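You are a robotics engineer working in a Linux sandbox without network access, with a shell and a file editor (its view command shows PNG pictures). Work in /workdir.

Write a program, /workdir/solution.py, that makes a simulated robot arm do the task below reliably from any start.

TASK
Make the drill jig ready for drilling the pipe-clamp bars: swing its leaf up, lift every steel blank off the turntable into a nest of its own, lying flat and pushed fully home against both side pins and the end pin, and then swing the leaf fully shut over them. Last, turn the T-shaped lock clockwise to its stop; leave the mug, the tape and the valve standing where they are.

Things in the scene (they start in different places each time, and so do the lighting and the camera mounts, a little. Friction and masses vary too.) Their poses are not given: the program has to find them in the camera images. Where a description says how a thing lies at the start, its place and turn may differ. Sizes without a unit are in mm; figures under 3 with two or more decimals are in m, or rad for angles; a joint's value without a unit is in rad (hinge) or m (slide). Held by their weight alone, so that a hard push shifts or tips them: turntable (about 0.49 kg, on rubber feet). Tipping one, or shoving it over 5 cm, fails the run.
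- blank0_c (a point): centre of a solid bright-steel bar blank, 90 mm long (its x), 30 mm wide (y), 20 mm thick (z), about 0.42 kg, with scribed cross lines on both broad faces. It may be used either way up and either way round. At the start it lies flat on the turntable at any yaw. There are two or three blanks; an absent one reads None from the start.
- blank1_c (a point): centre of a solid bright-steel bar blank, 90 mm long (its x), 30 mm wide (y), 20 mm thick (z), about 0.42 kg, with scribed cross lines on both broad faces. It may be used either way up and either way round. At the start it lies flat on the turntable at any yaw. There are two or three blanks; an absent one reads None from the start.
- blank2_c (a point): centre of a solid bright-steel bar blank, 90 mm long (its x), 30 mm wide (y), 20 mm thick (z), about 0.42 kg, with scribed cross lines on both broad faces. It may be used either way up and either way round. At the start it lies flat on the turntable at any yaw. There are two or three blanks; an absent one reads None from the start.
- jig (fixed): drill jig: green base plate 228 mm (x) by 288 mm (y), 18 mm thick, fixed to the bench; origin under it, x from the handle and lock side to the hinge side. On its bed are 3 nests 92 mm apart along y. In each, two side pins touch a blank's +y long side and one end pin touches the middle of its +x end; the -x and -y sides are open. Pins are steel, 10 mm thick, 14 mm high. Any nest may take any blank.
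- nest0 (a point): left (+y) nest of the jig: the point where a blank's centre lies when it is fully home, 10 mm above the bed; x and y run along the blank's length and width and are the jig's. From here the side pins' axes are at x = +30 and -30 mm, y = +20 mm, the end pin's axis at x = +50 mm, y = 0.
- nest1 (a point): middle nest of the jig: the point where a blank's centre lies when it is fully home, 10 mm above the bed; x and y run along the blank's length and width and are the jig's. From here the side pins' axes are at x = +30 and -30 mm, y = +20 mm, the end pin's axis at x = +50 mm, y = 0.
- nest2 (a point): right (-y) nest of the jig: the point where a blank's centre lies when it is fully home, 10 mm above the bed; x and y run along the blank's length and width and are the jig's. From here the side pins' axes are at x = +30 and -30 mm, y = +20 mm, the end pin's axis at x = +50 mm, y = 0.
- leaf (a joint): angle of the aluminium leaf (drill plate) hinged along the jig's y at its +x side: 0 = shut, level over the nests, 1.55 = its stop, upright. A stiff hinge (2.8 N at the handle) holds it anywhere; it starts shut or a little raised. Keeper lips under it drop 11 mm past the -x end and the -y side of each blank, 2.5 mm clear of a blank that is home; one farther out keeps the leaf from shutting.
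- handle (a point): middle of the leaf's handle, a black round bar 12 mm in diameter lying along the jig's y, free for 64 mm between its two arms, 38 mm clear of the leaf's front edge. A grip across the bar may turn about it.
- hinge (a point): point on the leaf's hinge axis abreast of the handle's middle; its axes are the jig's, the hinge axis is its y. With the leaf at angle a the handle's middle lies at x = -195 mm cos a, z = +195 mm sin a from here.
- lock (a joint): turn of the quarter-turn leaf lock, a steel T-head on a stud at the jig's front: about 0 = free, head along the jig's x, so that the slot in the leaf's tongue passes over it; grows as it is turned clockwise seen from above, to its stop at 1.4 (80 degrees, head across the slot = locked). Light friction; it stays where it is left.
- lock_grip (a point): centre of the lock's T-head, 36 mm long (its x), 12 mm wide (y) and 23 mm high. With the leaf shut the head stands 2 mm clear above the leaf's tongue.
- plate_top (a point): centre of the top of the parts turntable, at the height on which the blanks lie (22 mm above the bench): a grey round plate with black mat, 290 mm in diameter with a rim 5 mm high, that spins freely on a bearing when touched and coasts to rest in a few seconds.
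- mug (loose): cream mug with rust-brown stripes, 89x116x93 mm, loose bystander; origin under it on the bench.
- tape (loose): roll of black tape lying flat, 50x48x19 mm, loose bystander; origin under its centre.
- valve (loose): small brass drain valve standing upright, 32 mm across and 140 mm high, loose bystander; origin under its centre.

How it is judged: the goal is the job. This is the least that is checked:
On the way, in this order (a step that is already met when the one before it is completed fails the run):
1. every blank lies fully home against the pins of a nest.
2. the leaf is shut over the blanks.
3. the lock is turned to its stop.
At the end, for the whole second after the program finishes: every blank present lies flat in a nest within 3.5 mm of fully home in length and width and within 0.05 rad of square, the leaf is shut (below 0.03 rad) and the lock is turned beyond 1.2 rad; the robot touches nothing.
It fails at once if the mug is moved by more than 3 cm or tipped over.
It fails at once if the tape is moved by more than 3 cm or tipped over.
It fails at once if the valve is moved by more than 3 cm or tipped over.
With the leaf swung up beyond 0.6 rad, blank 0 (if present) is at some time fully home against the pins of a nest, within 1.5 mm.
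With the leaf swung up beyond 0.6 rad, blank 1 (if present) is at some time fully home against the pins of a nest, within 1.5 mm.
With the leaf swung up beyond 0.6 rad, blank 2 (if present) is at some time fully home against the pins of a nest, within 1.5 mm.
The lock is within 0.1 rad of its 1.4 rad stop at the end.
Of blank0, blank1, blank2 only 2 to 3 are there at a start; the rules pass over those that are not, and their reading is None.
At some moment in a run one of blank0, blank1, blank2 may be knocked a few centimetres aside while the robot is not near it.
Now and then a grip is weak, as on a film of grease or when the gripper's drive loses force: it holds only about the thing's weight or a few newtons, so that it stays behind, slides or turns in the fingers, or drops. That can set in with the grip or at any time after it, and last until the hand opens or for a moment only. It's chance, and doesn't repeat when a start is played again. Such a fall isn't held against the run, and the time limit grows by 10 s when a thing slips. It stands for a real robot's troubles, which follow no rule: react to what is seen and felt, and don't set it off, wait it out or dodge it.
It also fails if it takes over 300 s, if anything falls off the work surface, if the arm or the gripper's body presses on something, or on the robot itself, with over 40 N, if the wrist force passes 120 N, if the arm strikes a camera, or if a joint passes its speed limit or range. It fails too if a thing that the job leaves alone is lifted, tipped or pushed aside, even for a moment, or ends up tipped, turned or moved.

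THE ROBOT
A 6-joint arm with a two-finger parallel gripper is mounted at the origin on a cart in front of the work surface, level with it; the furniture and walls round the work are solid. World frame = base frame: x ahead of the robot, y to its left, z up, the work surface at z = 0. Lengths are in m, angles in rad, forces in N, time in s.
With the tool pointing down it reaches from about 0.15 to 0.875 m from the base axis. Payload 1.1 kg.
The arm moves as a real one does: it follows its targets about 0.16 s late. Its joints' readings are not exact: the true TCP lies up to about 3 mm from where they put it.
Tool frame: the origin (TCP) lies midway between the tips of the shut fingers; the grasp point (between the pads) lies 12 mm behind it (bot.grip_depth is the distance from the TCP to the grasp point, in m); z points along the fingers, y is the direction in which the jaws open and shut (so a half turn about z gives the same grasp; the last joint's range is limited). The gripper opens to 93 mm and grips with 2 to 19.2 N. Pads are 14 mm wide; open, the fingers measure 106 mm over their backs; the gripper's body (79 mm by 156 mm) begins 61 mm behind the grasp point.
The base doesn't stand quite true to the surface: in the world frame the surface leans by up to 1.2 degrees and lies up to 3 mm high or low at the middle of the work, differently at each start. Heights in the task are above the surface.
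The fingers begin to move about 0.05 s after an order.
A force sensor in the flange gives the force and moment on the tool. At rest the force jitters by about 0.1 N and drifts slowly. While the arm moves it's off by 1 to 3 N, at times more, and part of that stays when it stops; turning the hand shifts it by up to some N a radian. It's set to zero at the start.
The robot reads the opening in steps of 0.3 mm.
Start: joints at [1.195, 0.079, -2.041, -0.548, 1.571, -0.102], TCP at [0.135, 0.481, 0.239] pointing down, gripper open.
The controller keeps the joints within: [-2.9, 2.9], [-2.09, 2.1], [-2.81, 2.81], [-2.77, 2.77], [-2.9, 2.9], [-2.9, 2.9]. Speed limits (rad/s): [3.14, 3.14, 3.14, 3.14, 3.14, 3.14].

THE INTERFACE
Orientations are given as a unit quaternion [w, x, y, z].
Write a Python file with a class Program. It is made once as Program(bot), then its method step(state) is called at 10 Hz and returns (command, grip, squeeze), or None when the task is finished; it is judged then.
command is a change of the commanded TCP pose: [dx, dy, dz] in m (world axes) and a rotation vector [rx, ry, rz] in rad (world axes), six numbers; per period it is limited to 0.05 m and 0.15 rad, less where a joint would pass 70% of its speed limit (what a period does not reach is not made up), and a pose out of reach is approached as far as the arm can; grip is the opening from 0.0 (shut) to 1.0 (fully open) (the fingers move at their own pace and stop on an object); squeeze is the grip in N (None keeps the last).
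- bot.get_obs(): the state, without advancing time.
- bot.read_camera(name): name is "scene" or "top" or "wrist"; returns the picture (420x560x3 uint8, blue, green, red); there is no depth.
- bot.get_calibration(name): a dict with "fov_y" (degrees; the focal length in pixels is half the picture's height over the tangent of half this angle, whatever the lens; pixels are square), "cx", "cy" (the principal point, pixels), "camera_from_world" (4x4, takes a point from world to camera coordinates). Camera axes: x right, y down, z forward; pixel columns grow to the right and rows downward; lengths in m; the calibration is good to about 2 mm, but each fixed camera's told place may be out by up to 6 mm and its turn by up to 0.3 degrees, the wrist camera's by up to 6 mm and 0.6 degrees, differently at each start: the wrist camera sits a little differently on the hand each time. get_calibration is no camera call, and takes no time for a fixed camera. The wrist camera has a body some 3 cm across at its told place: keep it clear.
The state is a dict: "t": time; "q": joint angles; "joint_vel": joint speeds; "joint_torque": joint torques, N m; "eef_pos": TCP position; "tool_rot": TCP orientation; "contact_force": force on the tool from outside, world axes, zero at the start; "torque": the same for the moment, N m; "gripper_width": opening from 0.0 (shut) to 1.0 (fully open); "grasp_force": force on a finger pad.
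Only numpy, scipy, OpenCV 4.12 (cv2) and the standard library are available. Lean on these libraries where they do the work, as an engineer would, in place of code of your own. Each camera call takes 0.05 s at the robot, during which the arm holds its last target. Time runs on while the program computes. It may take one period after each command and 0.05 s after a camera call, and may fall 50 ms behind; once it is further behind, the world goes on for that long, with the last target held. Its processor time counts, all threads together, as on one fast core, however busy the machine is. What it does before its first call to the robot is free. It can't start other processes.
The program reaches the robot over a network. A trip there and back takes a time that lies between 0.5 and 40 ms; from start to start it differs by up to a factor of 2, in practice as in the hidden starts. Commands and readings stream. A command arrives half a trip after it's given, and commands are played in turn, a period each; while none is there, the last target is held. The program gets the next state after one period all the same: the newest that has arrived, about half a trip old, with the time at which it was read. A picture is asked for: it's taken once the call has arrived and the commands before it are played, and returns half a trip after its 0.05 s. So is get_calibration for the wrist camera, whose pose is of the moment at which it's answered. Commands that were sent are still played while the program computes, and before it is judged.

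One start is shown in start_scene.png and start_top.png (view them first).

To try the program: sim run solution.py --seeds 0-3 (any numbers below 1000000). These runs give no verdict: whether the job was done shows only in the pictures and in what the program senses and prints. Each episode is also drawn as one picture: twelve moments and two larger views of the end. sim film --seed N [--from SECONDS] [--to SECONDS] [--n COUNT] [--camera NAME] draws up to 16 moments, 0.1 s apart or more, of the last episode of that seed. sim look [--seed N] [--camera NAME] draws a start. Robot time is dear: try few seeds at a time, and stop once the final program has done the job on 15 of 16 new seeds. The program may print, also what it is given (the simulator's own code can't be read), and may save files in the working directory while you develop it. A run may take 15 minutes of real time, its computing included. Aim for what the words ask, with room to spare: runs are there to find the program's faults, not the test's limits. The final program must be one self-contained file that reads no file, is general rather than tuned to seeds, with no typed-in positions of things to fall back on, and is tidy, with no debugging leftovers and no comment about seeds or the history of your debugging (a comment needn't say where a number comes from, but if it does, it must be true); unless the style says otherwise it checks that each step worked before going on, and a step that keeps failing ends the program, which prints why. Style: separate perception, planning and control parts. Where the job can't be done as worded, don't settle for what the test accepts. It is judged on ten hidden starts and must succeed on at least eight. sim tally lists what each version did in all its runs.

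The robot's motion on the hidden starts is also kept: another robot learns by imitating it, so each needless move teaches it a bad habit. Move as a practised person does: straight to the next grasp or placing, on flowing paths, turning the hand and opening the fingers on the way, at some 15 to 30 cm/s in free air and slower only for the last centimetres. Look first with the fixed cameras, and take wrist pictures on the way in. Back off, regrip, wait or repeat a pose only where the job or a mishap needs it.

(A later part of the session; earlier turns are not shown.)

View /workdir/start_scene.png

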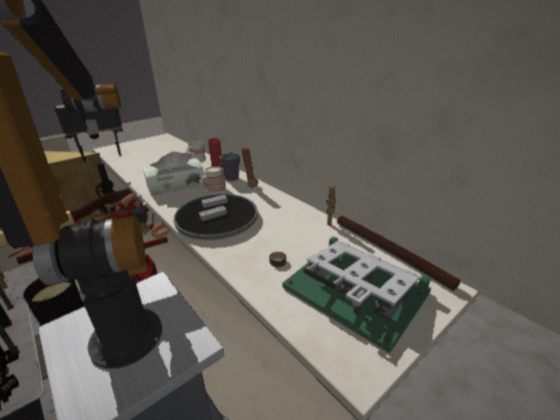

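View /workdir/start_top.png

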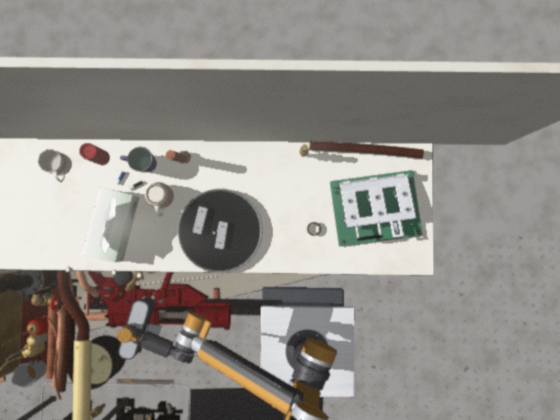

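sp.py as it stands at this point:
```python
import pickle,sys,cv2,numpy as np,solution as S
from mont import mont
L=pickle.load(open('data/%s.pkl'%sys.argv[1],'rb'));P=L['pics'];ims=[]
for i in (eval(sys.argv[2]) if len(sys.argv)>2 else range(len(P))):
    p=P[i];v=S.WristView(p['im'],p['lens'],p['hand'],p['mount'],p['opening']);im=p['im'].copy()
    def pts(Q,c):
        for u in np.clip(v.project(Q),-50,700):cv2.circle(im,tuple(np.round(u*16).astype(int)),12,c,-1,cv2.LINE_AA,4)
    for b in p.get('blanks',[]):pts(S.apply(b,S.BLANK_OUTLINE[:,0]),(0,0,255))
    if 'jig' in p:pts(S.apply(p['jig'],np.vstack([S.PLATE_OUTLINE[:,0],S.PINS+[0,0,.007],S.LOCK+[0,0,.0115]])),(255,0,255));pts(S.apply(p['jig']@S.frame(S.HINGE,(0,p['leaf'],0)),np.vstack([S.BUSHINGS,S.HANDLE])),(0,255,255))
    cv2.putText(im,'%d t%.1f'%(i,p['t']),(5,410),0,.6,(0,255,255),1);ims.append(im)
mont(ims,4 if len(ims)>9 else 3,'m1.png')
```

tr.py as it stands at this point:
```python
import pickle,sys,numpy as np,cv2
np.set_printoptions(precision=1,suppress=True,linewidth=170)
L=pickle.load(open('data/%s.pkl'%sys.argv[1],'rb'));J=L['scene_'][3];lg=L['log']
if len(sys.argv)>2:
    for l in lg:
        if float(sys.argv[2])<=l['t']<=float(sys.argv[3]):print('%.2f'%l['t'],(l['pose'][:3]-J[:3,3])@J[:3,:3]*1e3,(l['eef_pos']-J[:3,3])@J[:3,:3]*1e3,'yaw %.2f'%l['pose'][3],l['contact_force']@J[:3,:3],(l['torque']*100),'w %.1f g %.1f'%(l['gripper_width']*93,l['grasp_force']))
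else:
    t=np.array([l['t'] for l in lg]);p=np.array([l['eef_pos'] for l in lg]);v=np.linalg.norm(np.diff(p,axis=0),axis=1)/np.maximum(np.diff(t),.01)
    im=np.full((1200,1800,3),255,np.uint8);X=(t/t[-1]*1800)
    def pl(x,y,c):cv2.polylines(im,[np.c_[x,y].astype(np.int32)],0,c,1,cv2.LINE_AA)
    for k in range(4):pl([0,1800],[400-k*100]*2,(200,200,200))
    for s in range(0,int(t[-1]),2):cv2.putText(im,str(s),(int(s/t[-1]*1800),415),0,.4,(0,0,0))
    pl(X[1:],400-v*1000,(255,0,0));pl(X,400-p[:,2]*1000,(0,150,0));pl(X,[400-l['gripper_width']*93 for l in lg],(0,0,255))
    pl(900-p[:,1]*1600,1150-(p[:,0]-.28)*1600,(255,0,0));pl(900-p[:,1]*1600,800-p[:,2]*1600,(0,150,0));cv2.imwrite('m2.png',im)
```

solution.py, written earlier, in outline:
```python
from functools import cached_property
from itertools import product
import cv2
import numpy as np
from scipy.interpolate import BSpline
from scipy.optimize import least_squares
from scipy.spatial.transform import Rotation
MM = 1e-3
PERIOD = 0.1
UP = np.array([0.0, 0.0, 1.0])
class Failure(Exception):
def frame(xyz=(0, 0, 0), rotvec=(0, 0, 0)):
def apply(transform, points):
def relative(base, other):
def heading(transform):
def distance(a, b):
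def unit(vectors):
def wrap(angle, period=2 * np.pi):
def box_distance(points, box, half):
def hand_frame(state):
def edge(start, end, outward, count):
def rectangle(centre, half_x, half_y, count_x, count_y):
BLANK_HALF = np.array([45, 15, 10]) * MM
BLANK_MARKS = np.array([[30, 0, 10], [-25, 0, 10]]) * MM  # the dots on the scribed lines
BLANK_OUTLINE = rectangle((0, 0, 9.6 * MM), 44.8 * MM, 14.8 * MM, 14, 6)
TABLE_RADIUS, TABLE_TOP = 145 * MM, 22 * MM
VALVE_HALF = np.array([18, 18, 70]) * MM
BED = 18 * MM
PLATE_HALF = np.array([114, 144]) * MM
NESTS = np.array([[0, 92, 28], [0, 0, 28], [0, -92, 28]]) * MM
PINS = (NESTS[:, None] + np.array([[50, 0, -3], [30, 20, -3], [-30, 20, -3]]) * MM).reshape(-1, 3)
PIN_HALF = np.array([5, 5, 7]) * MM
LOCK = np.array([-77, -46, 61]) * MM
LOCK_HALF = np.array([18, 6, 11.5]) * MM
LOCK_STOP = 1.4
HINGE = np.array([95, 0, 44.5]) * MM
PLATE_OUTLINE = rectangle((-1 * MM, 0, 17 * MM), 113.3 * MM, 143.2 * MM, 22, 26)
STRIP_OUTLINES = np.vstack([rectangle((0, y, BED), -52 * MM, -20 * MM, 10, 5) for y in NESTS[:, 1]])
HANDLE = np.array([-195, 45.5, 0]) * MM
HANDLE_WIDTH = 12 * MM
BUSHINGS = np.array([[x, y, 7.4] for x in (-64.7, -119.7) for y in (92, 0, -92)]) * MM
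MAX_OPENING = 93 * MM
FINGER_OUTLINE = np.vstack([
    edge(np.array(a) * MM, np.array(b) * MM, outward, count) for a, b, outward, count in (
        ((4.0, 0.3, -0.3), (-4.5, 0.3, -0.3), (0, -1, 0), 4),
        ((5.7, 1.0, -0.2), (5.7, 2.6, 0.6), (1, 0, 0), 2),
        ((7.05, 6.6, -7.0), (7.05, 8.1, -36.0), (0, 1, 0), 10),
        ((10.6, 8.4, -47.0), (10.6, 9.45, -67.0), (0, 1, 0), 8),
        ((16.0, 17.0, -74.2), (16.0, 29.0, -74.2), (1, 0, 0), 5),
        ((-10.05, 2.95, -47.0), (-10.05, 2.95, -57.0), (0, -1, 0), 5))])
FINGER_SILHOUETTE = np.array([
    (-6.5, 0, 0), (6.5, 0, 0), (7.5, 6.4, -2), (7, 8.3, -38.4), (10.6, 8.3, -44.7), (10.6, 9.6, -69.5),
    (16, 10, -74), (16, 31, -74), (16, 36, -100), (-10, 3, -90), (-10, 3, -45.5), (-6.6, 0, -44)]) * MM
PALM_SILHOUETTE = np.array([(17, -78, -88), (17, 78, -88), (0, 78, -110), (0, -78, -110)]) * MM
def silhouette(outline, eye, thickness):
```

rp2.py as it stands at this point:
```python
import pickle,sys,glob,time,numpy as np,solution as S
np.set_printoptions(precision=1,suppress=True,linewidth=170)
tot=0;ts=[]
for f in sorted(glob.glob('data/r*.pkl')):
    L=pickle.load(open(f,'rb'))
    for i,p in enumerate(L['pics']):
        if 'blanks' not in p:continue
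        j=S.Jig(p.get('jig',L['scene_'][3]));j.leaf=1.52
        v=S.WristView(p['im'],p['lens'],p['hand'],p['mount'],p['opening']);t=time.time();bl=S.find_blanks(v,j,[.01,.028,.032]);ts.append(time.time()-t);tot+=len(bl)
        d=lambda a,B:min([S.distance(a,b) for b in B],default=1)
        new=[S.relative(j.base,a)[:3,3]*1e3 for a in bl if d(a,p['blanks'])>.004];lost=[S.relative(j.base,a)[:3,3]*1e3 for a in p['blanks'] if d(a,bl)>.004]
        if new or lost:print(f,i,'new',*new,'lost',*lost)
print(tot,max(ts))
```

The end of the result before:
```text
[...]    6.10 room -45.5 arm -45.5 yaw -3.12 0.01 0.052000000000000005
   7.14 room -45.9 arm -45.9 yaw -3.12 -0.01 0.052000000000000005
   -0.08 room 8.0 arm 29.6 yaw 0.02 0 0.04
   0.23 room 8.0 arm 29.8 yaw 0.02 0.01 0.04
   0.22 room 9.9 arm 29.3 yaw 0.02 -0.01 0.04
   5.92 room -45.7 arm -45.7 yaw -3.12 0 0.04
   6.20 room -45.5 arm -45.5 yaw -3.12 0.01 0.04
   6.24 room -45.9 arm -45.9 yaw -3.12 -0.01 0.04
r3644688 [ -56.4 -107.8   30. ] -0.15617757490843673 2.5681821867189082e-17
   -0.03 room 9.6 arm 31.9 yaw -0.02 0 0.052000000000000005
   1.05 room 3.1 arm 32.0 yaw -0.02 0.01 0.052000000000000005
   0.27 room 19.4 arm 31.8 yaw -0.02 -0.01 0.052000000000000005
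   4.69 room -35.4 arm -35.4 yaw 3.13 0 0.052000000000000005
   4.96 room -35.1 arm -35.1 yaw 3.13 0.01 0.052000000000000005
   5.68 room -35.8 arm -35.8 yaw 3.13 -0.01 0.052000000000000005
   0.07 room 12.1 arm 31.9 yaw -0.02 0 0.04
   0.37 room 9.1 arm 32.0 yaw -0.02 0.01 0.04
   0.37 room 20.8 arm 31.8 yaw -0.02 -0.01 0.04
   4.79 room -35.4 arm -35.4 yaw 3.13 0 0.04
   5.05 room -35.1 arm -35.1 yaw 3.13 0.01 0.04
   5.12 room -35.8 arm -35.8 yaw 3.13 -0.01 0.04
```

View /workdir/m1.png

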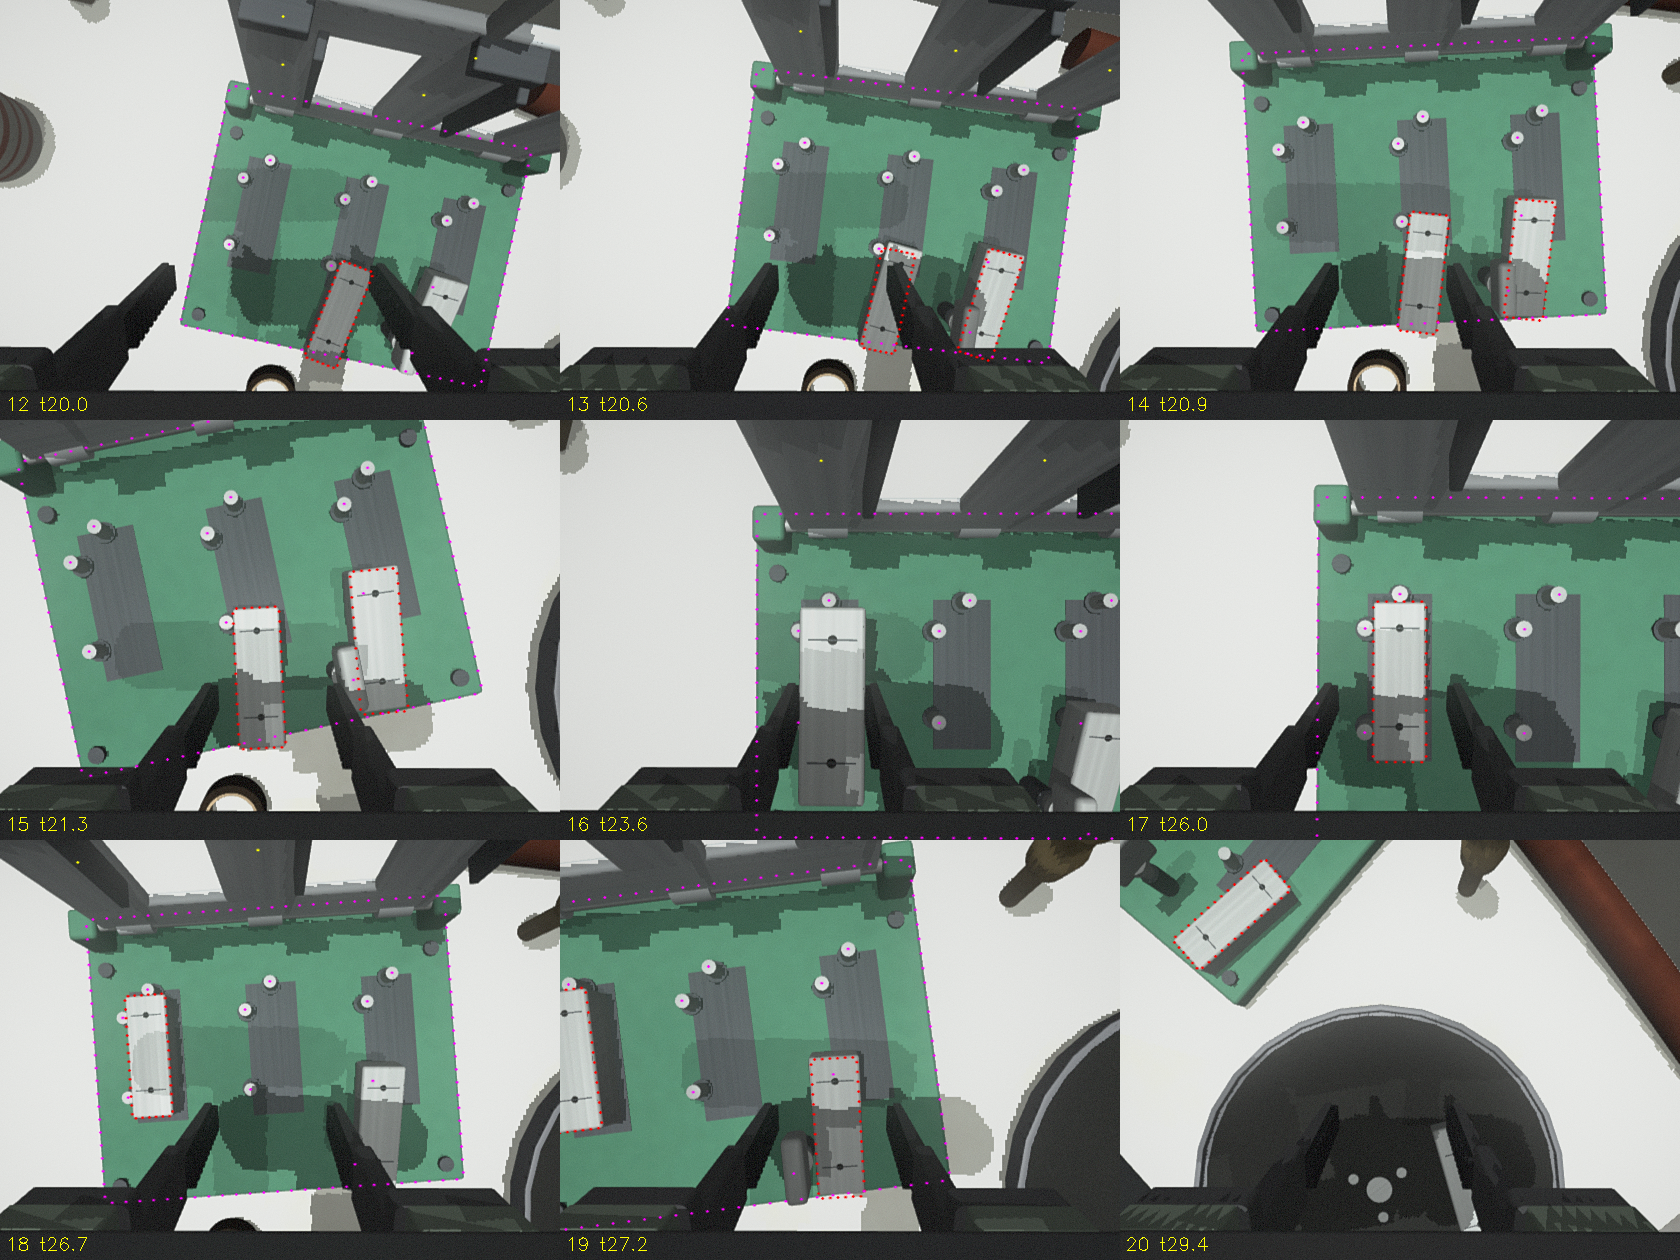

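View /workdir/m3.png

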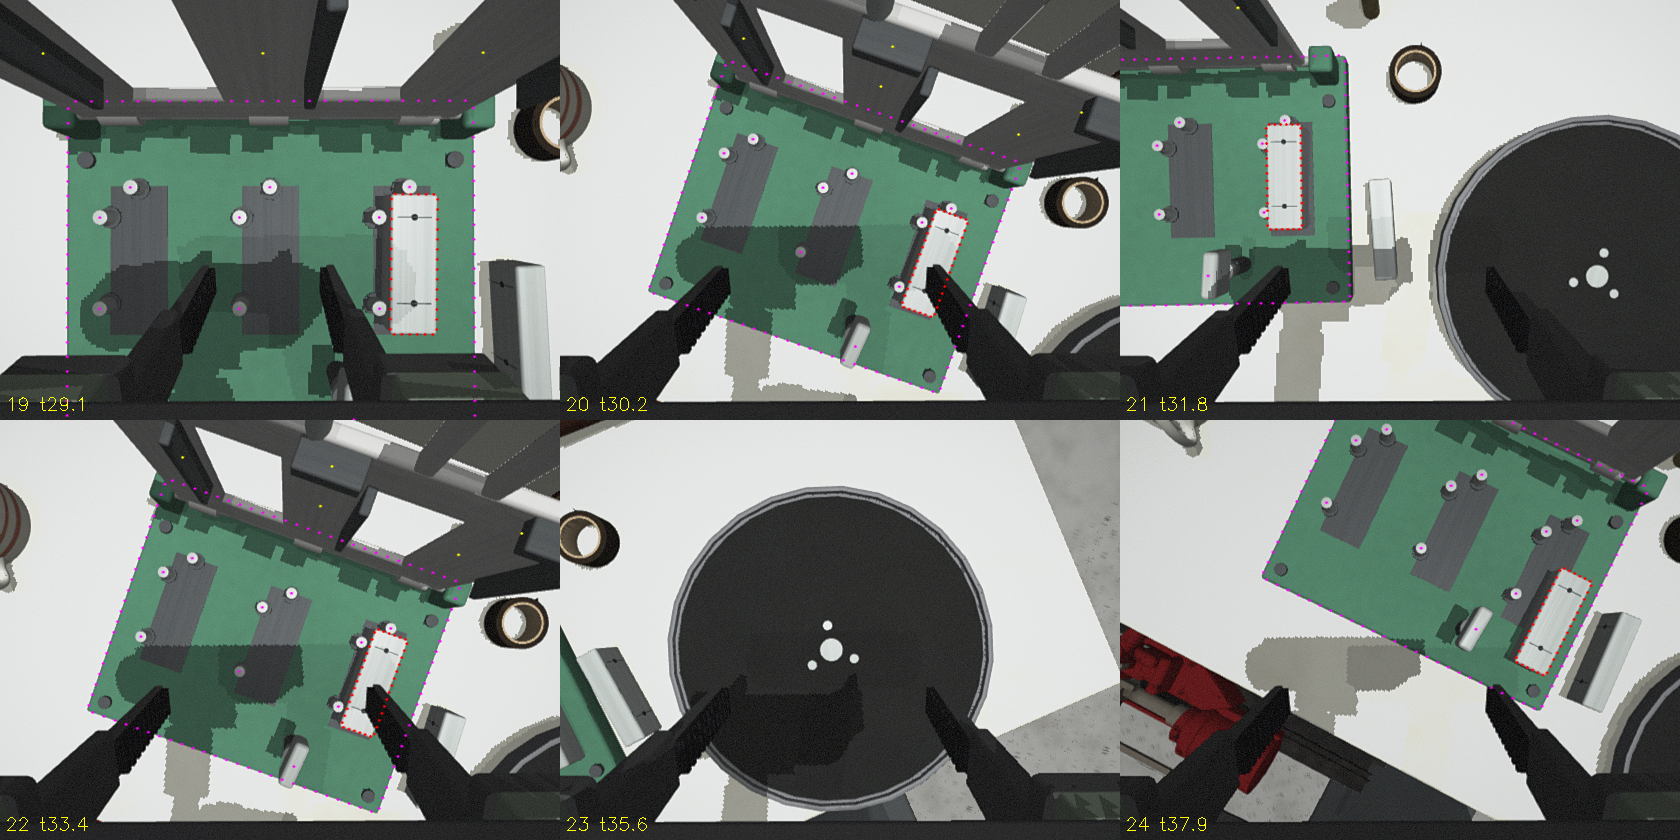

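```bash
cd /workdir && cat > t5.py <<'E'
import pickle,sys,glob,time,numpy as np,cv2,solution as S
from solution import *
np.set_printoptions(precision=2,suppress=True,linewidth=170)
SIDES=[edge((-.043,s*.0148,.0096),(.043,s*.0148,.0096),(0,s,0),24) for s in (1,-1)]
def pitch_of(view,place,normal):
    planes=[];q=[]
    for side in SIDES:
        o=apply(place,side);o=o[view.sees(o[:,0])]
        if len(o)<12:return None
        f,px,_=view.match_edges(view.shade,o,3,0,.06)
        if len(px)<12:return None
        dx,dy,x,y=cv2.fitLine(px.astype(np.float32),cv2.DIST_WELSCH,0.5,0.01,0.001).ravel()
        r=np.abs((px-(x,y))@(dy,-dx));q.append(np.sum(r<.4))
        a,b=view.rays(np.array([(x,y),(x+50*dx,y+50*dy)]));planes.append(np.cross(a,b))
    d=unit(np.cross(*planes));d*=np.sign(d@place[:3,0])
    return np.arcsin(d@normal),min(q)
R=[]
for f in sorted(glob.glob('data/r*.pkl')):
    L=pickle.load(open(f,'rb'))
    for i,p in enumerate(L['pics']):
        J=p.get('jig',L['scene_'][3]);j=S.Jig(J);j.leaf=1.52
        v=S.WristView(p['im'],p['lens'],p['hand'],p['mount'],p['opening'])
        held=abs(p['opening']-.03)<.003
        for b in find_blanks(v,j,[j.height(p['hand'][:3,3])+.003] if held else [.01,.028,.032]):
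            r=pitch_of(v,b,J[:3,2]);l=relative(J,b)
            if r is None:continue
            R.append((*r,held,np.linalg.norm(v.origin-b[:3,3])))
            if abs(r[0])>.06 or abs(l[2,0])>.02:print(f[5:13],i,'H' if held else ' ',l[:3,3]*1e3,'old %.2f new %.2f q %d'%(l[2,0],*r),'d %.2f'%R[-1][-1],p['sharp'])
R=np.array(R);print(len(R),np.percentile(np.abs(R[:,0]),[50,75,90]))
E
python3 t5.py; python3 sp.py r3762678 "range(6,22)"
```

View /workdir/m1.png

```text
Traceback (most recent call last):
  File "/workdir/t5.py", line 28, in <module>
    if abs(r[0])>.06 or abs(l[2,0])>.02:print(f[5:13],i,'H' if held else ' ',l[:3,3]*1e3,'old %.2f new %.2f q %d'%(l[2,0],*r),'d %.2f'%R[-1][-1],p['sharp'])
                                                                                                                                                 ~^^^^^^^^^
KeyError: 'sharp'
```

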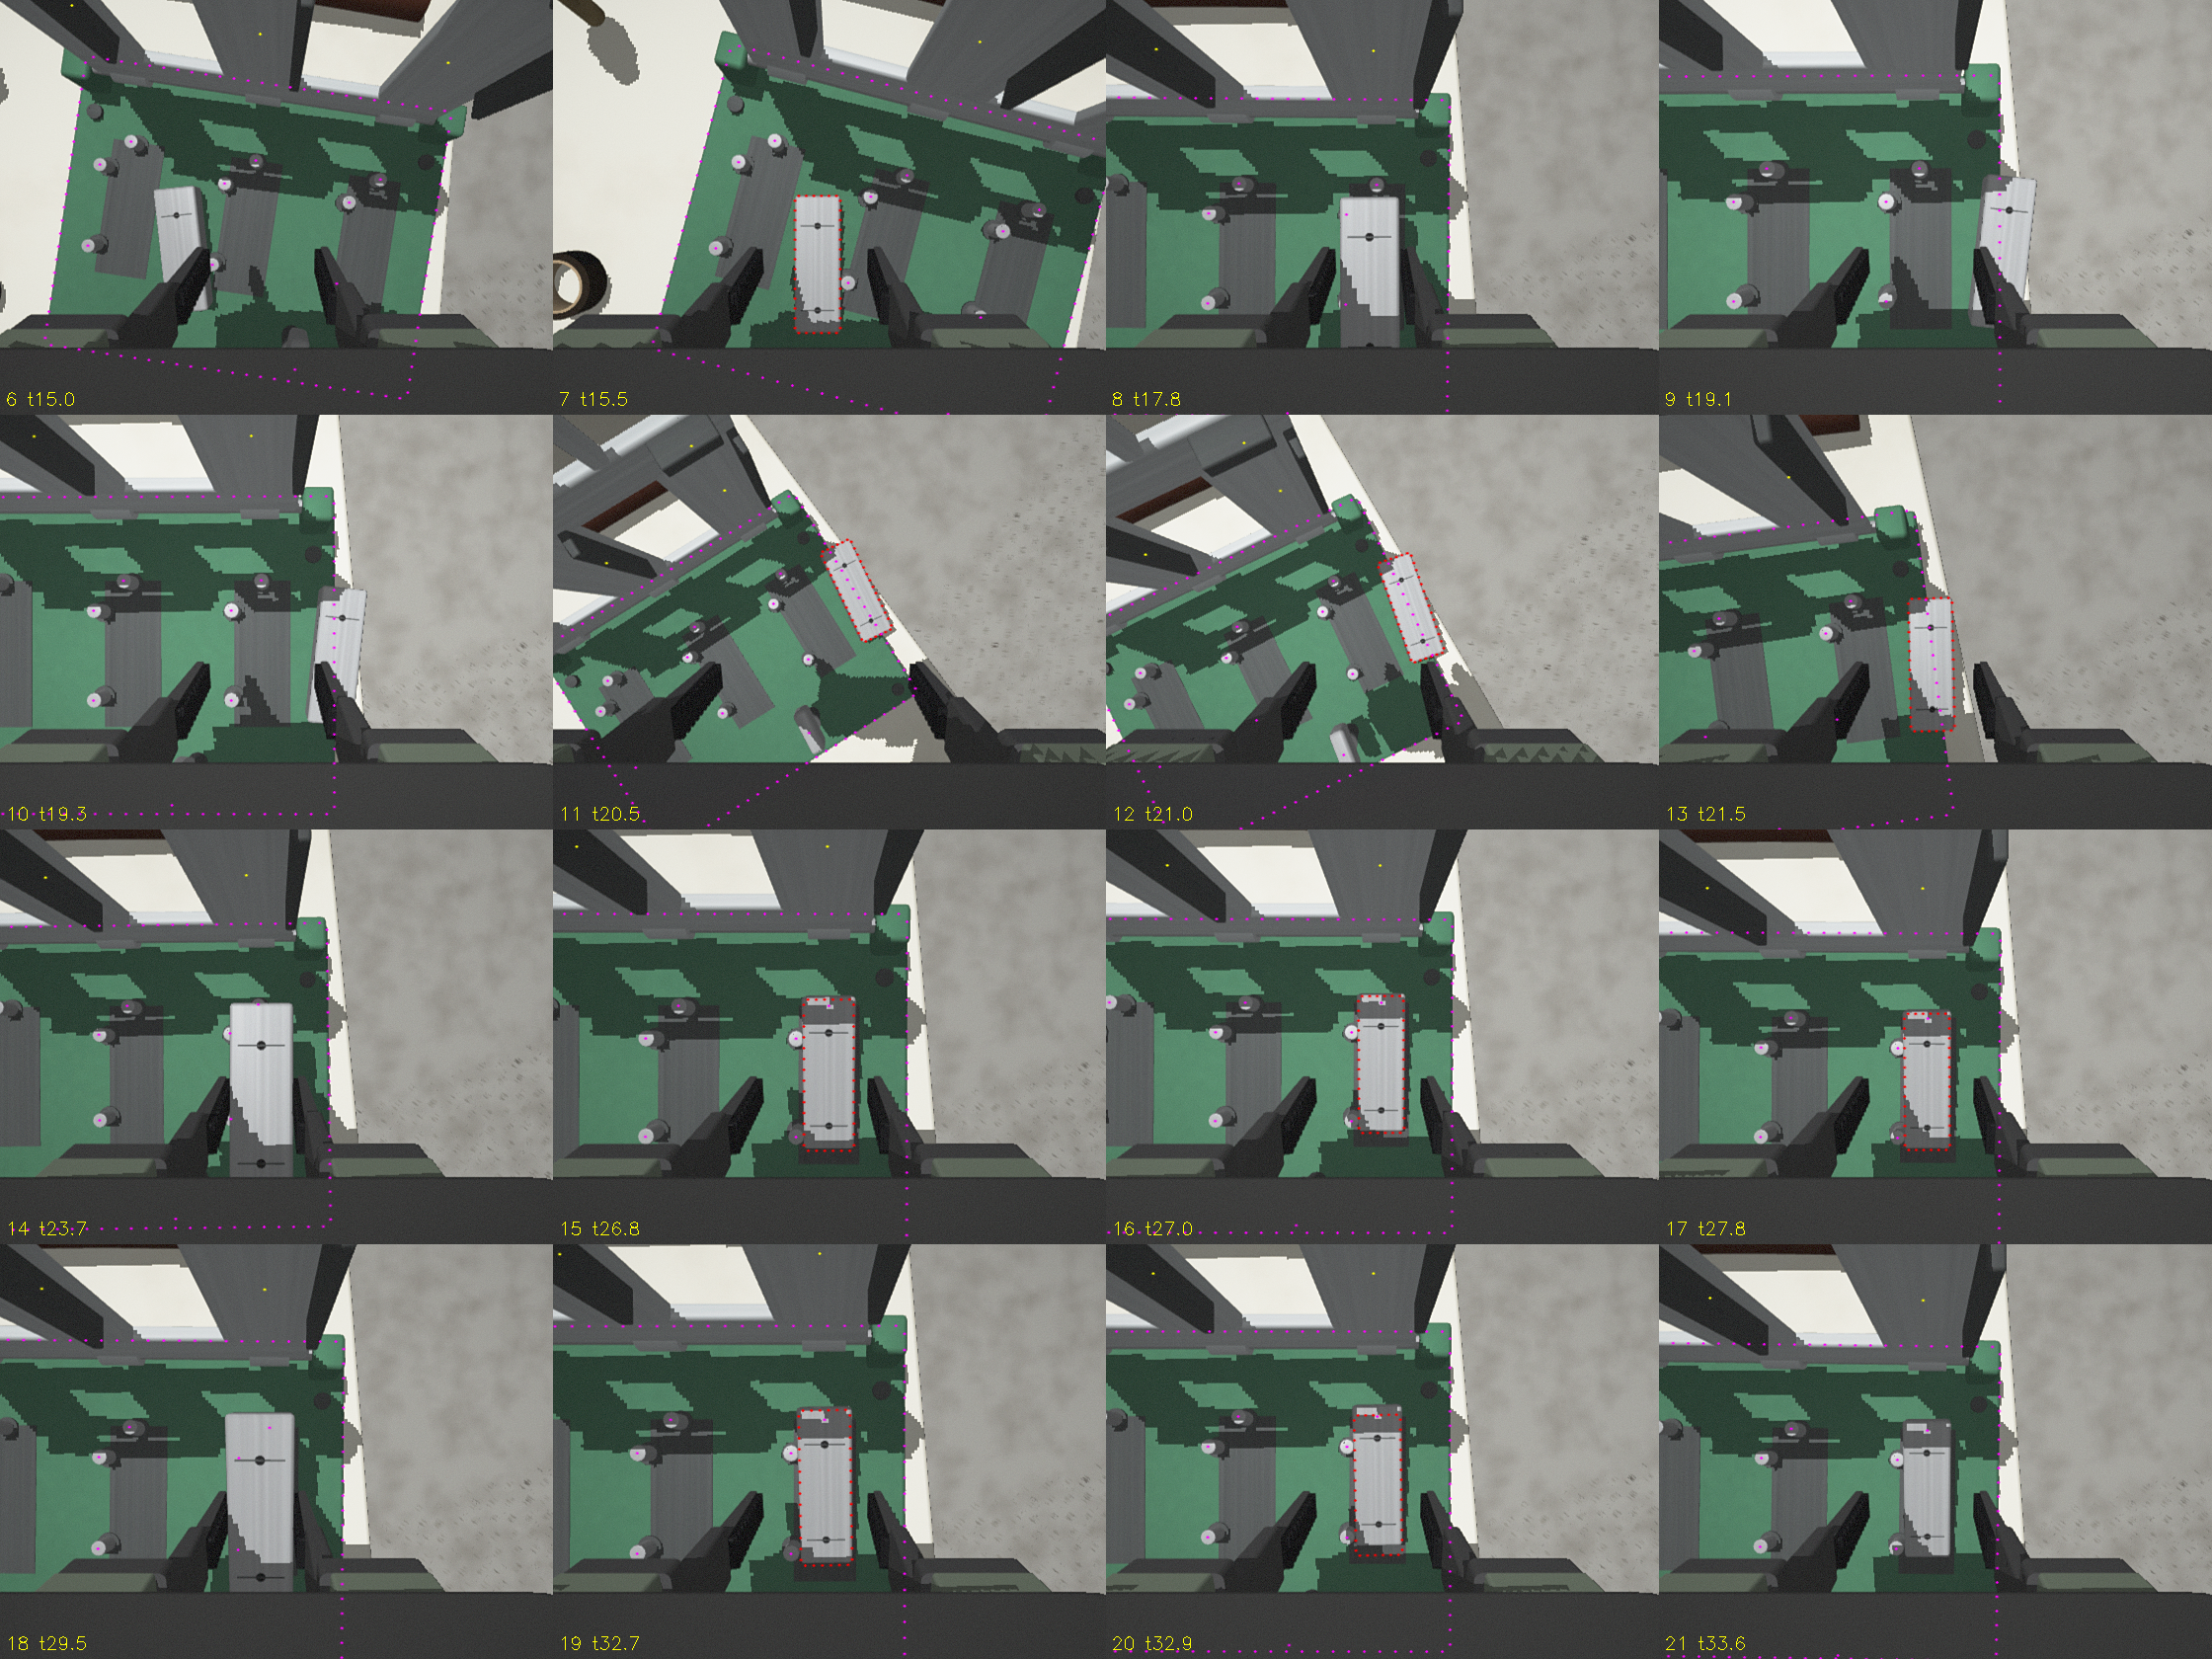

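```bash
cd /workdir && sed -i "s/p\['sharp'\]/p.get('sharp')/" t5.py && python3 t5.py; python3 tr.py r3762678 21.5 27
```

```text
r3060350 8   [-21.59 432.19  35.15] old -0.00 new -0.48 q 4 d 0.24 None
r3060350 14   [-16.62 433.87  31.09] old -0.00 new -0.25 q 6 d 0.24 None
r3060350 17   [ 0.02  0.05 29.33] old 0.00 new -0.15 q 17 d 0.31 None
r3242062 3   [-48.27 283.63  35.01] old -0.00 new 0.07 q 24 d 0.31 None
r3242062 5 H [-12.29 -65.21  92.14] old -0.00 new 0.06 q 12 d 0.16 None
r3242062 9 H [ -4.73 111.74  95.14] old 0.00 new -0.10 q 11 d 0.16 None
r3242062 10   [ 0.08 91.95 28.08] old 0.00 new -0.07 q 13 d 0.19 None
r3242062 13 H [-11.1   20.07  97.26] old -0.00 new 0.08 q 13 d 0.16 None
r3242062 14   [-0.09  0.   28.56] old -0.00 new 0.06 q 10 d 0.19 None
r3245375 24   [ 0.08  0.01 28.26] old -0.00 new 0.21 q 17 d 0.39 None
r3283068 9   [  3.11 -91.76  28.85] old 0.00 new 0.16 q 19 d 0.18 None
r3283068 10   [  2.97 -91.84  29.  ] old 0.00 new 0.15 q 18 d 0.22 None
r3283068 11 H [ -2.83 -10.16  96.61] old 0.18 new 0.16 q 12 d 0.15 None
r3283068 12   [ 6.55  0.21 29.33] old -0.00 new 0.16 q 20 d 0.18 None
r3283068 13   [ 6.8   0.18 29.2 ] old 0.00 new 0.15 q 20 d 0.22 None
r3283068 14 H [ -5.79 -83.03  89.84] old 0.00 new 0.17 q 13 d 0.16 None
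r3283068 15   [  7.41 -91.74  29.02] old -0.00 new 0.17 q 19 d 0.19 None
r3283068 16   [  7.65 -91.94  31.15] old -0.00 new 0.18 q 20 d 0.23 None
r3283068 17 H [  2.75 -90.07  84.23] old -0.00 new 0.18 q 13 d 0.16 None
r3283068 19   [  6.5  -91.74  27.98] old 0.00 new 0.17 q 20 d 0.22 None
r3283068 20 H [  2.03 -90.21  84.75] old -0.00 new 0.18 q 12 d 0.16 None
r3283068 21   [  7.13 -91.72  29.53] old -0.00 new 0.16 q 19 d 0.19 None
r3283068 22   [  7.35 -91.98  28.3 ] old -0.00 new 0.14 q 20 d 0.23 None
r3283068 23 H [  1.91 -90.34  84.72] old 0.00 new 0.17 q 12 d 0.16 None
r3283068 24   [  7.11 -91.78  29.01] old 0.00 new 0.16 q 19 d 0.19 None
r3283068 25   [  7.81 -91.87  31.07] old -0.00 new 0.14 q 19 d 0.23 None
r3283068 26   [ 13.09 -91.96  34.75] old -0.00 new 0.18 q 19 d 0.21 None
r3283068 27   [ 13.33 -91.84  34.75] old 0.00 new 0.18 q 18 d 0.21 None
r3283068 28   [ 12.08 -91.54  27.24] old -0.00 new 0.14 q 20 d 0.23 None
r3283068 29 H [-2.98 -9.57 94.27] old -0.00 new 0.16 q 12 d 0.15 None
r3283068 30   [ 5.53 -0.13 29.77] old -0.00 new 0.15 q 22 d 0.19 None
r3283068 31   [ 5.86 -0.24 30.31] old -0.00 new 0.16 q 19 d 0.23 None
r3283068 32 H [ 2.93  0.5  90.42] old 0.18 new 0.16 q 12 d 0.15 None
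r3283068 33   [ 6.    0.16 29.58] old -0.00 new 0.13 q 21 d 0.19 None
r3283068 34   [ 5.66  0.22 28.96] old -0.00 new 0.15 q 20 d 0.22 None
r3283068 35 H [ -4.17 -82.69  93.08] old -0.00 new 0.15 q 12 d 0.16 None
r3283068 36   [  7.01 -91.83  29.13] old -0.00 new 0.15 q 20 d 0.19 None
r3283068 37   [  7.04 -91.91  30.35] old -0.00 new 0.16 q 19 d 0.23 None
r3283068 38 H [ 1.21 -9.83 92.38] old -0.00 new -0.14 q 12 d 0.16 None
r3283068 39   [ 0.73  0.07 29.79] old -0.00 new 0.12 q 19 d 0.19 None
r3286361 5   [-92.78 498.01  30.08] old -0.00 new -0.23 q 21 d 0.25 None
r3286361 24 H [ -0.52 -61.89  88.38] old 0.00 new -0.59 q 2 d 0.17 None
r3286361 30   [ 0.35  0.18 29.41] old 0.00 new 0.29 q 17 d 0.31 None
r3286361 31   [ 0.13 92.61 31.46] old 0.00 new -0.26 q 19 d 0.37 None
r3462947 11   [-0.15 -0.18 28.71] old -0.00 new 0.07 q 18 d 0.29 False
r3479123 18 H [ -3.88 -13.18  92.17] old 0.00 new -0.09 q 11 d 0.15 False
r3482906 16   [-24.65 -52.55  27.6 ] old 0.00 new -0.07 q 18 d 0.40 False
r3488208 17   [ 0.2  -0.05 29.33] old 0.00 new -0.14 q 19 d 0.30 False
r3488208 18   [-0.2  92.53 31.01] old 0.00 new -0.26 q 19 d 0.37 False
r3512649 5 H [ -12.77 -107.19   91.63] old -0.00 new -0.07 q 14 d 0.15 False
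r3512649 10   [-0.07 -0.1  28.23] old -0.00 new -0.08 q 18 d 0.19 True
r3512649 11   [-0.03  0.18 29.56] old 0.00 new -0.08 q 17 d 0.29 False
r3523201 5 H [ -1.73 102.51  96.  ] old -0.00 new 0.09 q 11 d 0.16 False
r3523201 7   [-28.95 373.08  30.59] old 0.00 new 0.06 q 12 d 0.25 False
r3523201 10   [-0.    0.01 28.5 ] old 0.00 new 0.07 q 19 d 0.19 True
r3523201 11   [ 0.04 -0.04 29.05] old -0.00 new -0.08 q 16 d 0.30 False
r3644688 7   [-63.34 -71.25  26.19] old 0.00 new 0.23 q 18 d 0.25 True
r3644688 8   [-63.11 -71.06  27.9 ] old -0.00 new 0.22 q 15 d 0.21 True
r3644688 13   [-65.   -77.53  24.1 ] old -0.00 new 0.19 q 11 d 0.31 False
r3644688 14   [-63.56 -74.71  27.6 ] old 0.00 new -0.08 q 8 d 0.27 False
r3644688 15   [-62.24 -72.56  31.91] old 0.00 new 0.40 q 6 d 0.22 True
r3644688 19   [-64.5  -70.52  24.49] old -0.00 new 0.22 q 15 d 0.22 True
r3654523 13   [ -60.15 -176.4    11.22] old -0.00 new -0.13 q 13 d 0.23 True
r3654523 14   [ -60.08 -176.44   10.79] old -0.00 new -0.09 q 17 d 0.21 True
r3674878 9   [-117.77  208.44    5.62] old 0.00 new -0.07 q 10 d 0.22 True
r3674878 17   [-0.07 91.96 28.22] old -0.00 new 0.06 q 21 d 0.21 True
r3762678 11   [  -0.26 -142.04   27.85] old -0.00 new 0.12 q 19 d 0.30 True
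r3762678 13   [  -0.2  -141.87   27.31] old -0.00 new 0.07 q 11 d 0.22 True
r3762678 15   [  8.43 -92.07  27.99] old 0.00 new -0.17 q 17 d 0.20 True
r3762678 16   [  8.75 -92.07  28.55] old -0.00 new -0.17 q 16 d 0.22 True
r3762678 17   [  7.99 -91.8   26.17] old -0.00 new -0.16 q 16 d 0.22 True
r3762678 19   [  5.06 -92.75  28.37] old 0.00 new 0.18 q 16 d 0.19 True
r3762678 20   [  5.23 -92.73  29.1 ] old -0.00 new 0.17 q 17 d 0.21 True
r3762678 22   [  4.84 -92.57  28.22] old 0.00 new 0.19 q 13 d 0.18 True
r3762678 25   [ 10.38 -92.69  30.95] old -0.00 new -0.13 q 20 d 0.29 True
r3762678 26   [ 10.17 -92.74  28.54] old 0.00 new -0.12 q 15 d 0.28 False
r3762678 27   [  9.12 -92.6   25.79] old 0.00 new -0.17 q 11 d 0.23 True
r3762678 30   [ 10.3  -92.74  28.67] old -0.00 new -0.17 q 16 d 0.21 True
r3762678 31   [ 10.56 -92.69  29.98] old -0.00 new -0.17 q 16 d 0.23 True
r3762678 32   [  4.51 -92.63  26.18] old -0.00 new 0.21 q 10 d 0.23 True
r3762678 33 H [  7.93 -91.18  85.68] old 0.00 new -0.17 q 12 d 0.16 True
r3762678 34   [  5.12 -92.15  29.68] old -0.00 new -0.18 q 19 d 0.19 True
r3762678 35   [  5.21 -92.19  30.74] old -0.00 new -0.17 q 20 d 0.22 True
r3762678 36   [  4.25 -92.03  26.18] old -0.00 new -0.08 q 15 d 0.23 True
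r3762678 37 H [  1.45 -90.55  83.51] old -0.00 new -0.15 q 9 d 0.16 True
r3762678 38   [  4.84 -92.6   28.64] old -0.00 new -0.16 q 20 d 0.19 True
r3762678 39   [  4.91 -92.62  28.95] old 0.00 new -0.17 q 18 d 0.21 True
r3762678 40   [  4.29 -92.41  26.83] old -0.00 new -0.16 q 11 d 0.22 True
r3762678 43   [  9.1  -91.93  28.85] old 0.00 new -0.18 q 16 d 0.21 True
r3762678 44   [  9.7  -91.99  29.94] old -0.00 new -0.21 q 17 d 0.23 True
r3762678 45   [  8.74 -91.78  26.3 ] old 0.00 new -0.14 q 14 d 0.23 True
r3762678 47   [ 10.47 -92.57  28.41] old 0.00 new -0.19 q 18 d 0.19 True
r3762678 48   [ 10.67 -92.7   29.07] old 0.00 new -0.18 q 19 d 0.21 True
r3762678 49   [  9.97 -92.54  26.35] old -0.00 new -0.21 q 13 d 0.22 True
r3762678 50 H [  4.99 -90.89  84.  ] old -0.00 new -0.17 q 8 d 0.16 True
r3762678 51   [  5.08 -92.71  28.68] old -0.00 new -0.16 q 20 d 0.19 True
r3762678 52   [  5.31 -92.65  28.9 ] old -0.00 new -0.18 q 17 d 0.21 True
r3762678 53   [  4.55 -92.46  26.69] old 0.00 new -0.15 q 11 d 0.22 True
r3762678 55   [  5.33 -92.56  28.61] old 0.00 new 0.17 q 14 d 0.19 True
r3762678 56   [ 10.33 -92.52  29.12] old 0.00 new -0.17 q 19 d 0.21 True
r3762678 57   [  9.55 -92.22  26.34] old 0.00 new -0.17 q 11 d 0.22 True
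r3762678 58 H [  4.94 -90.33  83.33] old -0.00 new -0.17 q 11 d 0.16 True
r3762678 59   [  5.   -92.06  28.51] old 0.00 new -0.16 q 20 d 0.19 True
r3762678 60   [  5.26 -92.14  29.24] old -0.00 new -0.17 q 16 d 0.21 True
r3762678 62   [  4.54 -91.85  26.92] old -0.00 new -0.15 q 14 d 0.18 True
r3762678 63   [ -0.31 -91.84  27.02] old -0.00 new -0.14 q 17 d 0.18 True
r3762678 69   [-10.48 208.13  10.8 ] old 0.00 new 0.12 q 14 d 0.22 True
r3762678 70   [-13.26 210.12  10.76] old 0.00 new 0.10 q 14 d 0.22 True
r3762678 71   [-13.28 210.05  10.9 ] old -0.00 new 0.11 q 15 d 0.22 True
r3762678 77   [  5.01 -95.23  29.95] old -0.00 new -0.17 q 20 d 0.21 True
382 [0.02 0.08 0.17]
21.50 [   4.  -142.    53.4] [   3.2 -137.6   96.5] yaw -0.20 [ 0.4  1.2 -0.1] [-1.7 10.7  0.3] w 52.0 g 0.0
21.67 [   3.7 -142.    44.1] [   3.4 -139.3   69. ] yaw -0.20 [ 0.7  1.3 -0.5] [ 1.9 12.8  0.8] w 52.0 g 0.0
21.77 [   3.4 -142.    37.1] [   4.5 -140.5   61.7] yaw -0.20 [ 0.8  0.6 -0.2] [ 0.6 10.4  1.4] w 52.0 g 0.0
21.87 [   3.4 -142.1   31.8] [   4.4 -140.9   52.1] yaw -0.20 [ 0.1  0.6 -0.2] [-0.1 11.7  0.5] w 52.0 g 0.0
21.97 [   3.4 -142.1   27.8] [   3.9 -141.    43.3] yaw -0.20 [1.2 1.6 0.5] [ 0.4 10.9  0.6] w 52.0 g 0.0
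22.07 [   3.3 -142.2   26.1] [   3.7 -141.1   36.6] yaw -0.20 [ 1.1  1.1 -0.3] [ 0.8 11.2  0.8] w 52.0 g 0.0
22.17 [   3.3 -142.2   26.1] [   3.6 -141.3   31.8] yaw -0.20 [1.  0.6 0. ] [ 0.9 10.4  0.2] w 52.0 g 0.0
22.27 [   3.3 -142.2   26.1] [   3.5 -141.4   28.6] yaw -0.20 [0.8 0.3 0.3] [ 0.3 10.9  0.4] w 52.0 g 0.0
22.37 [   3.3 -142.2   26.1] [   3.5 -141.5   27.4] yaw -0.20 [ 1.   0.4 -0.1] [ 0.7 10.6  0.4] w 52.0 g 0.0
22.47 [   3.3 -142.2   26.1] [   3.6 -141.6   27.3] yaw -0.20 [1.  0.6 0.1] [ 0.2 11.5  0.9] w 48.7 g 0.0
22.57 [   3.3 -142.2   26.1] [   3.7 -141.7   27.3] yaw -0.20 [-0.3  1.4  1.3] [ 4.7 28.6  1. ] w 29.8 g 19.2
22.67 [   3.4 -142.1   29.6] [   3.7 -141.8   27.4] yaw -0.20 [0.7 1.2 0.4] [ 9.4 14.7  1.5] w 29.8 g 19.2
22.77 [   3.4 -141.9   40.1] [   3.7 -141.7   27.4] yaw -0.20 [0.9 1.2 0.5] [ 8.8 14.6  1.5] w 29.8 g 19.2
22.87 [   3.5 -141.6   57.6] [   3.3 -141.4   27.4] yaw -0.20 [ 0.8  0.7 -4.1] [ 0.1 22.5  0.3] w 29.8 g 19.2
22.97 [   3.7 -140.9   79.3] [   2.4 -140.5   31.9] yaw -0.20 [ 0.9  1.1 -4.8] [ 4.4 28.4  0.6] w 29.8 g 19.2
23.07 [   3.4 -136.4   94. ] [   2.8 -140.6   45.5] yaw -0.19 [ 0.7  0.5 -4.5] [ 3.6 26.5  0.8] w 29.8 g 19.2
23.17 [   2.4 -124.3   97.6] [   3.3 -140.6   64.5] yaw -0.16 [ 1.1  0.1 -4.5] [ 3.5 25.5  0. ] w 29.8 g 19.2
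23.27 [   1.  -108.4  100.9] [   3.3 -139.5   83.4] yaw -0.12 [ 1.1  0.7 -3. ] [-3.2 24.5 -1.5] w 29.8 g 19.2
23.37 [  0.2 -98.2 101.5] [   2.9 -132.6   94.9] yaw -0.10 [ 1.1  0.8 -2.4] [-6.  23.9 -1.1] w 29.8 g 19.2
23.47 [ -0.2 -94.9  88.7] [   1.4 -118.8   98.8] yaw -0.09 [ 1.   0.4 -3.9] [ 4.2 26.9  0.6] w 29.8 g 19.2
23.57 [ -0.4 -94.8  71.8] [   0.6 -105.3  100.6] yaw -0.09 [ 0.6  0.9 -3.2] [10.3 26.9  2.6] w 29.8 g 19.2
23.67 [ -0.5 -95.   58.7] [  1.  -98.1  97.7] yaw -0.09 [ 0.8  1.8 -2.6] [ 7.7 23.2  2.4] w 29.8 g 19.2
23.83 [  2.3 -95.3  49. ] [ -0.5 -94.1  76.6] yaw -0.09 [-0.2  0.4 -4.9] [ 4.5 32.1  1.6] w 29.8 g 19.2
23.93 [  4.8 -95.5  41.7] [ -0.4 -94.3  67.5] yaw -0.09 [ 0.6  0.1 -2.6] [-0.6 25.   0.1] w 29.8 g 19.2
24.03 [  5.  -95.7  36. ] [  0.3 -94.1  56.3] yaw -0.09 [ 0.8 -0.6 -4.1] [ 0.6 28.9  0.6] w 29.8 g 19.2
24.13 [  5.  -95.7  31.6] [  2.7 -94.4  47.3] yaw -0.09 [ 0.4  0.3 -4.1] [ 0.4 25.2  0.7] w 29.8 g 19.2
24.23 [  5.  -95.8  28.7] [  4.4 -94.6  40.7] yaw -0.09 [ 0.1  0.6 -2.1] [-0.2 23.  -0.5] w 29.8 g 19.2
24.33 [  7.  -93.8  28.7] [  6.  -95.6  37.1] yaw -0.09 [-0.1  1.6  1.2] [1.2 8.5 1.6] w 29.8 g 19.2
24.43 [  8.  -91.8  29.1] [  6.5 -96.1  34.1] yaw -0.09 [-2.1  1.9  9.7] [18.6  8.7  6.4] w 29.8 g 19.2
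24.53 [  8.  -90.8  29.6] [  8.3 -96.6  34.3] yaw -0.09 [-3.1  0.1 10. ] [-2.7 18.7 -1.1] w 29.8 g 19.2
24.63 [  8. -90.  30.] [  9.6 -95.5  34.4] yaw -0.09 [-2.1 -1.   8.3] [-22.9   8.6  -7.5] w 29.8 g 19.2
24.73 [  8.  -89.2  30.4] [ 10.4 -94.2  34.5] yaw -0.09 [-1.9 -1.3  7.7] [-24.    8.6  -8.3] w 29.8 g 19.2
24.83 [  8.  -88.5  30.7] [ 10.9 -93.5  34.5] yaw -0.09 [-1.2 -1.4  7.9] [-29.7   3.   -9.6] w 29.8 g 19.2
24.93 [  8.  -87.7  31. ] [ 11.  -92.6  34.5] yaw -0.09 [-0.8 -1.1  6.7] [-33.2 -11.5 -11.6] w 29.8 g 19.2
25.03 [  8.  -87.3  31.1] [ 10.9 -92.   34.6] yaw -0.09 [ 1.6 -3.7  3. ] [-82.9 -29.8 -21.6] w 29.8 g 19.2
25.13 [  9.8 -87.1  31.1] [ 10.3 -92.   34.6] yaw -0.09 [ 1.9 -6.7  2.2] [-140.   -28.8  -29.5] w 29.8 g 19.2
25.23 [ 10.4 -87.1  31.1] [  9.9 -91.9  34.6] yaw -0.09 [ 1.9 -8.   1.2] [-162.7  -23.2  -31. ] w 29.8 g 19.2
25.33 [ 10.9 -87.1  31.1] [  9.9 -91.9  34.5] yaw -0.09 [-0.3 -8.7  3. ] [-169.4    7.8  -29.6] w 29.8 g 19.2
25.43 [ 11.2 -87.1  31.3] [ 10.  -91.9  34.5] yaw -0.09 [-3.9 -7.6  5. ] [-149.    54.3  -22.1] w 29.8 g 19.2
25.53 [ 11.5 -87.1  31.4] [ 10.2 -91.9  34.5] yaw -0.09 [-3.2 -7.8  3.9] [-151.3   56.9  -24.4] w 29.8 g 19.2
25.63 [ 11.9 -87.1  31.5] [ 10.5 -91.9  34.6] yaw -0.09 [-3.2 -7.8  2.8] [-157.1   57.3  -24.4] w 29.8 g 19.2
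25.73 [ 12.2 -87.1  31.5] [ 10.7 -91.9  34.6] yaw -0.09 [-3.  -7.9  2. ] [-159.4   58.2  -25.5] w 29.8 g 19.2
25.83 [ 12.6 -87.1  31.5] [ 11.  -91.9  34.7] yaw -0.09 [-2.9 -8.5  2. ] [-161.2   58.4  -26.4] w 29.8 g 19.2
25.93 [ 13.  -87.1  31.5] [ 11.2 -91.9  34.7] yaw -0.09 [-2.8 -8.6  1. ] [-164.6   59.8  -27. ] w 29.8 g 19.2
26.03 [ 13.3 -87.1  31.5] [ 11.6 -91.9  34.8] yaw -0.09 [-3.  -8.5  1. ] [-162.1   60.3  -25.7] w 29.8 g 19.2
26.13 [ 13.3 -87.1  31.5] [ 12.  -91.9  34.9] yaw -0.09 [-2.9 -8.4  1.4] [-161.6   59.4  -25.7] w 29.8 g 19.2
26.23 [ 13.3 -87.1  31.5] [ 12.8 -90.5  34.6] yaw -0.09 [-1.  -0.   0.6] [-19.6  29.5  -7. ] w 33.0 g 0.8
26.33 [ 12.4 -87.1  34.9] [ 14.1 -87.3  33.5] yaw -0.09 [ 0.6  0.7 -0.2] [ 0.5 11.2  1.1] w 49.0 g 0.0
26.43 [  9.8 -87.1  45.1] [ 14.2 -86.4  33. ] yaw -0.09 [1.1 0.5 0.2] [-1.3 11.1  0.7] w 51.7 g 0.0
26.53 [  6.1 -87.1  59.6] [ 13.1 -85.4  32.6] yaw -0.09 [ 1.1  0.3 -0.2] [-1.3 10.7 -0.1] w 52.0 g 0.0
26.63 [  2.4 -87.   74.1] [ 11.5 -84.7  38.2] yaw -0.09 [0.6 0.2 0.3] [-0.8 10.7  0.4] w 52.0 g 0.0
26.73 [ -1.3 -87.   88.6] [  8.9 -85.2  50.3] yaw -0.09 [ 0.7  0.8 -1.4] [-0.7 10.6  0.7] w 52.0 g 0.0
26.83 [ -5.  -86.9 103.1] [  5.7 -85.5  64.8] yaw -0.09 [1.  0.2 0.1] [-1.4 10.8  0.6] w 52.0 g 0.0
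27.00 [ -8.  -87.  116.6] [  1.  -86.   86.7] yaw -0.09 [0.  0.5 0.1] [-1.4  9.7 -0. ] w 52.0 g 0.0
```

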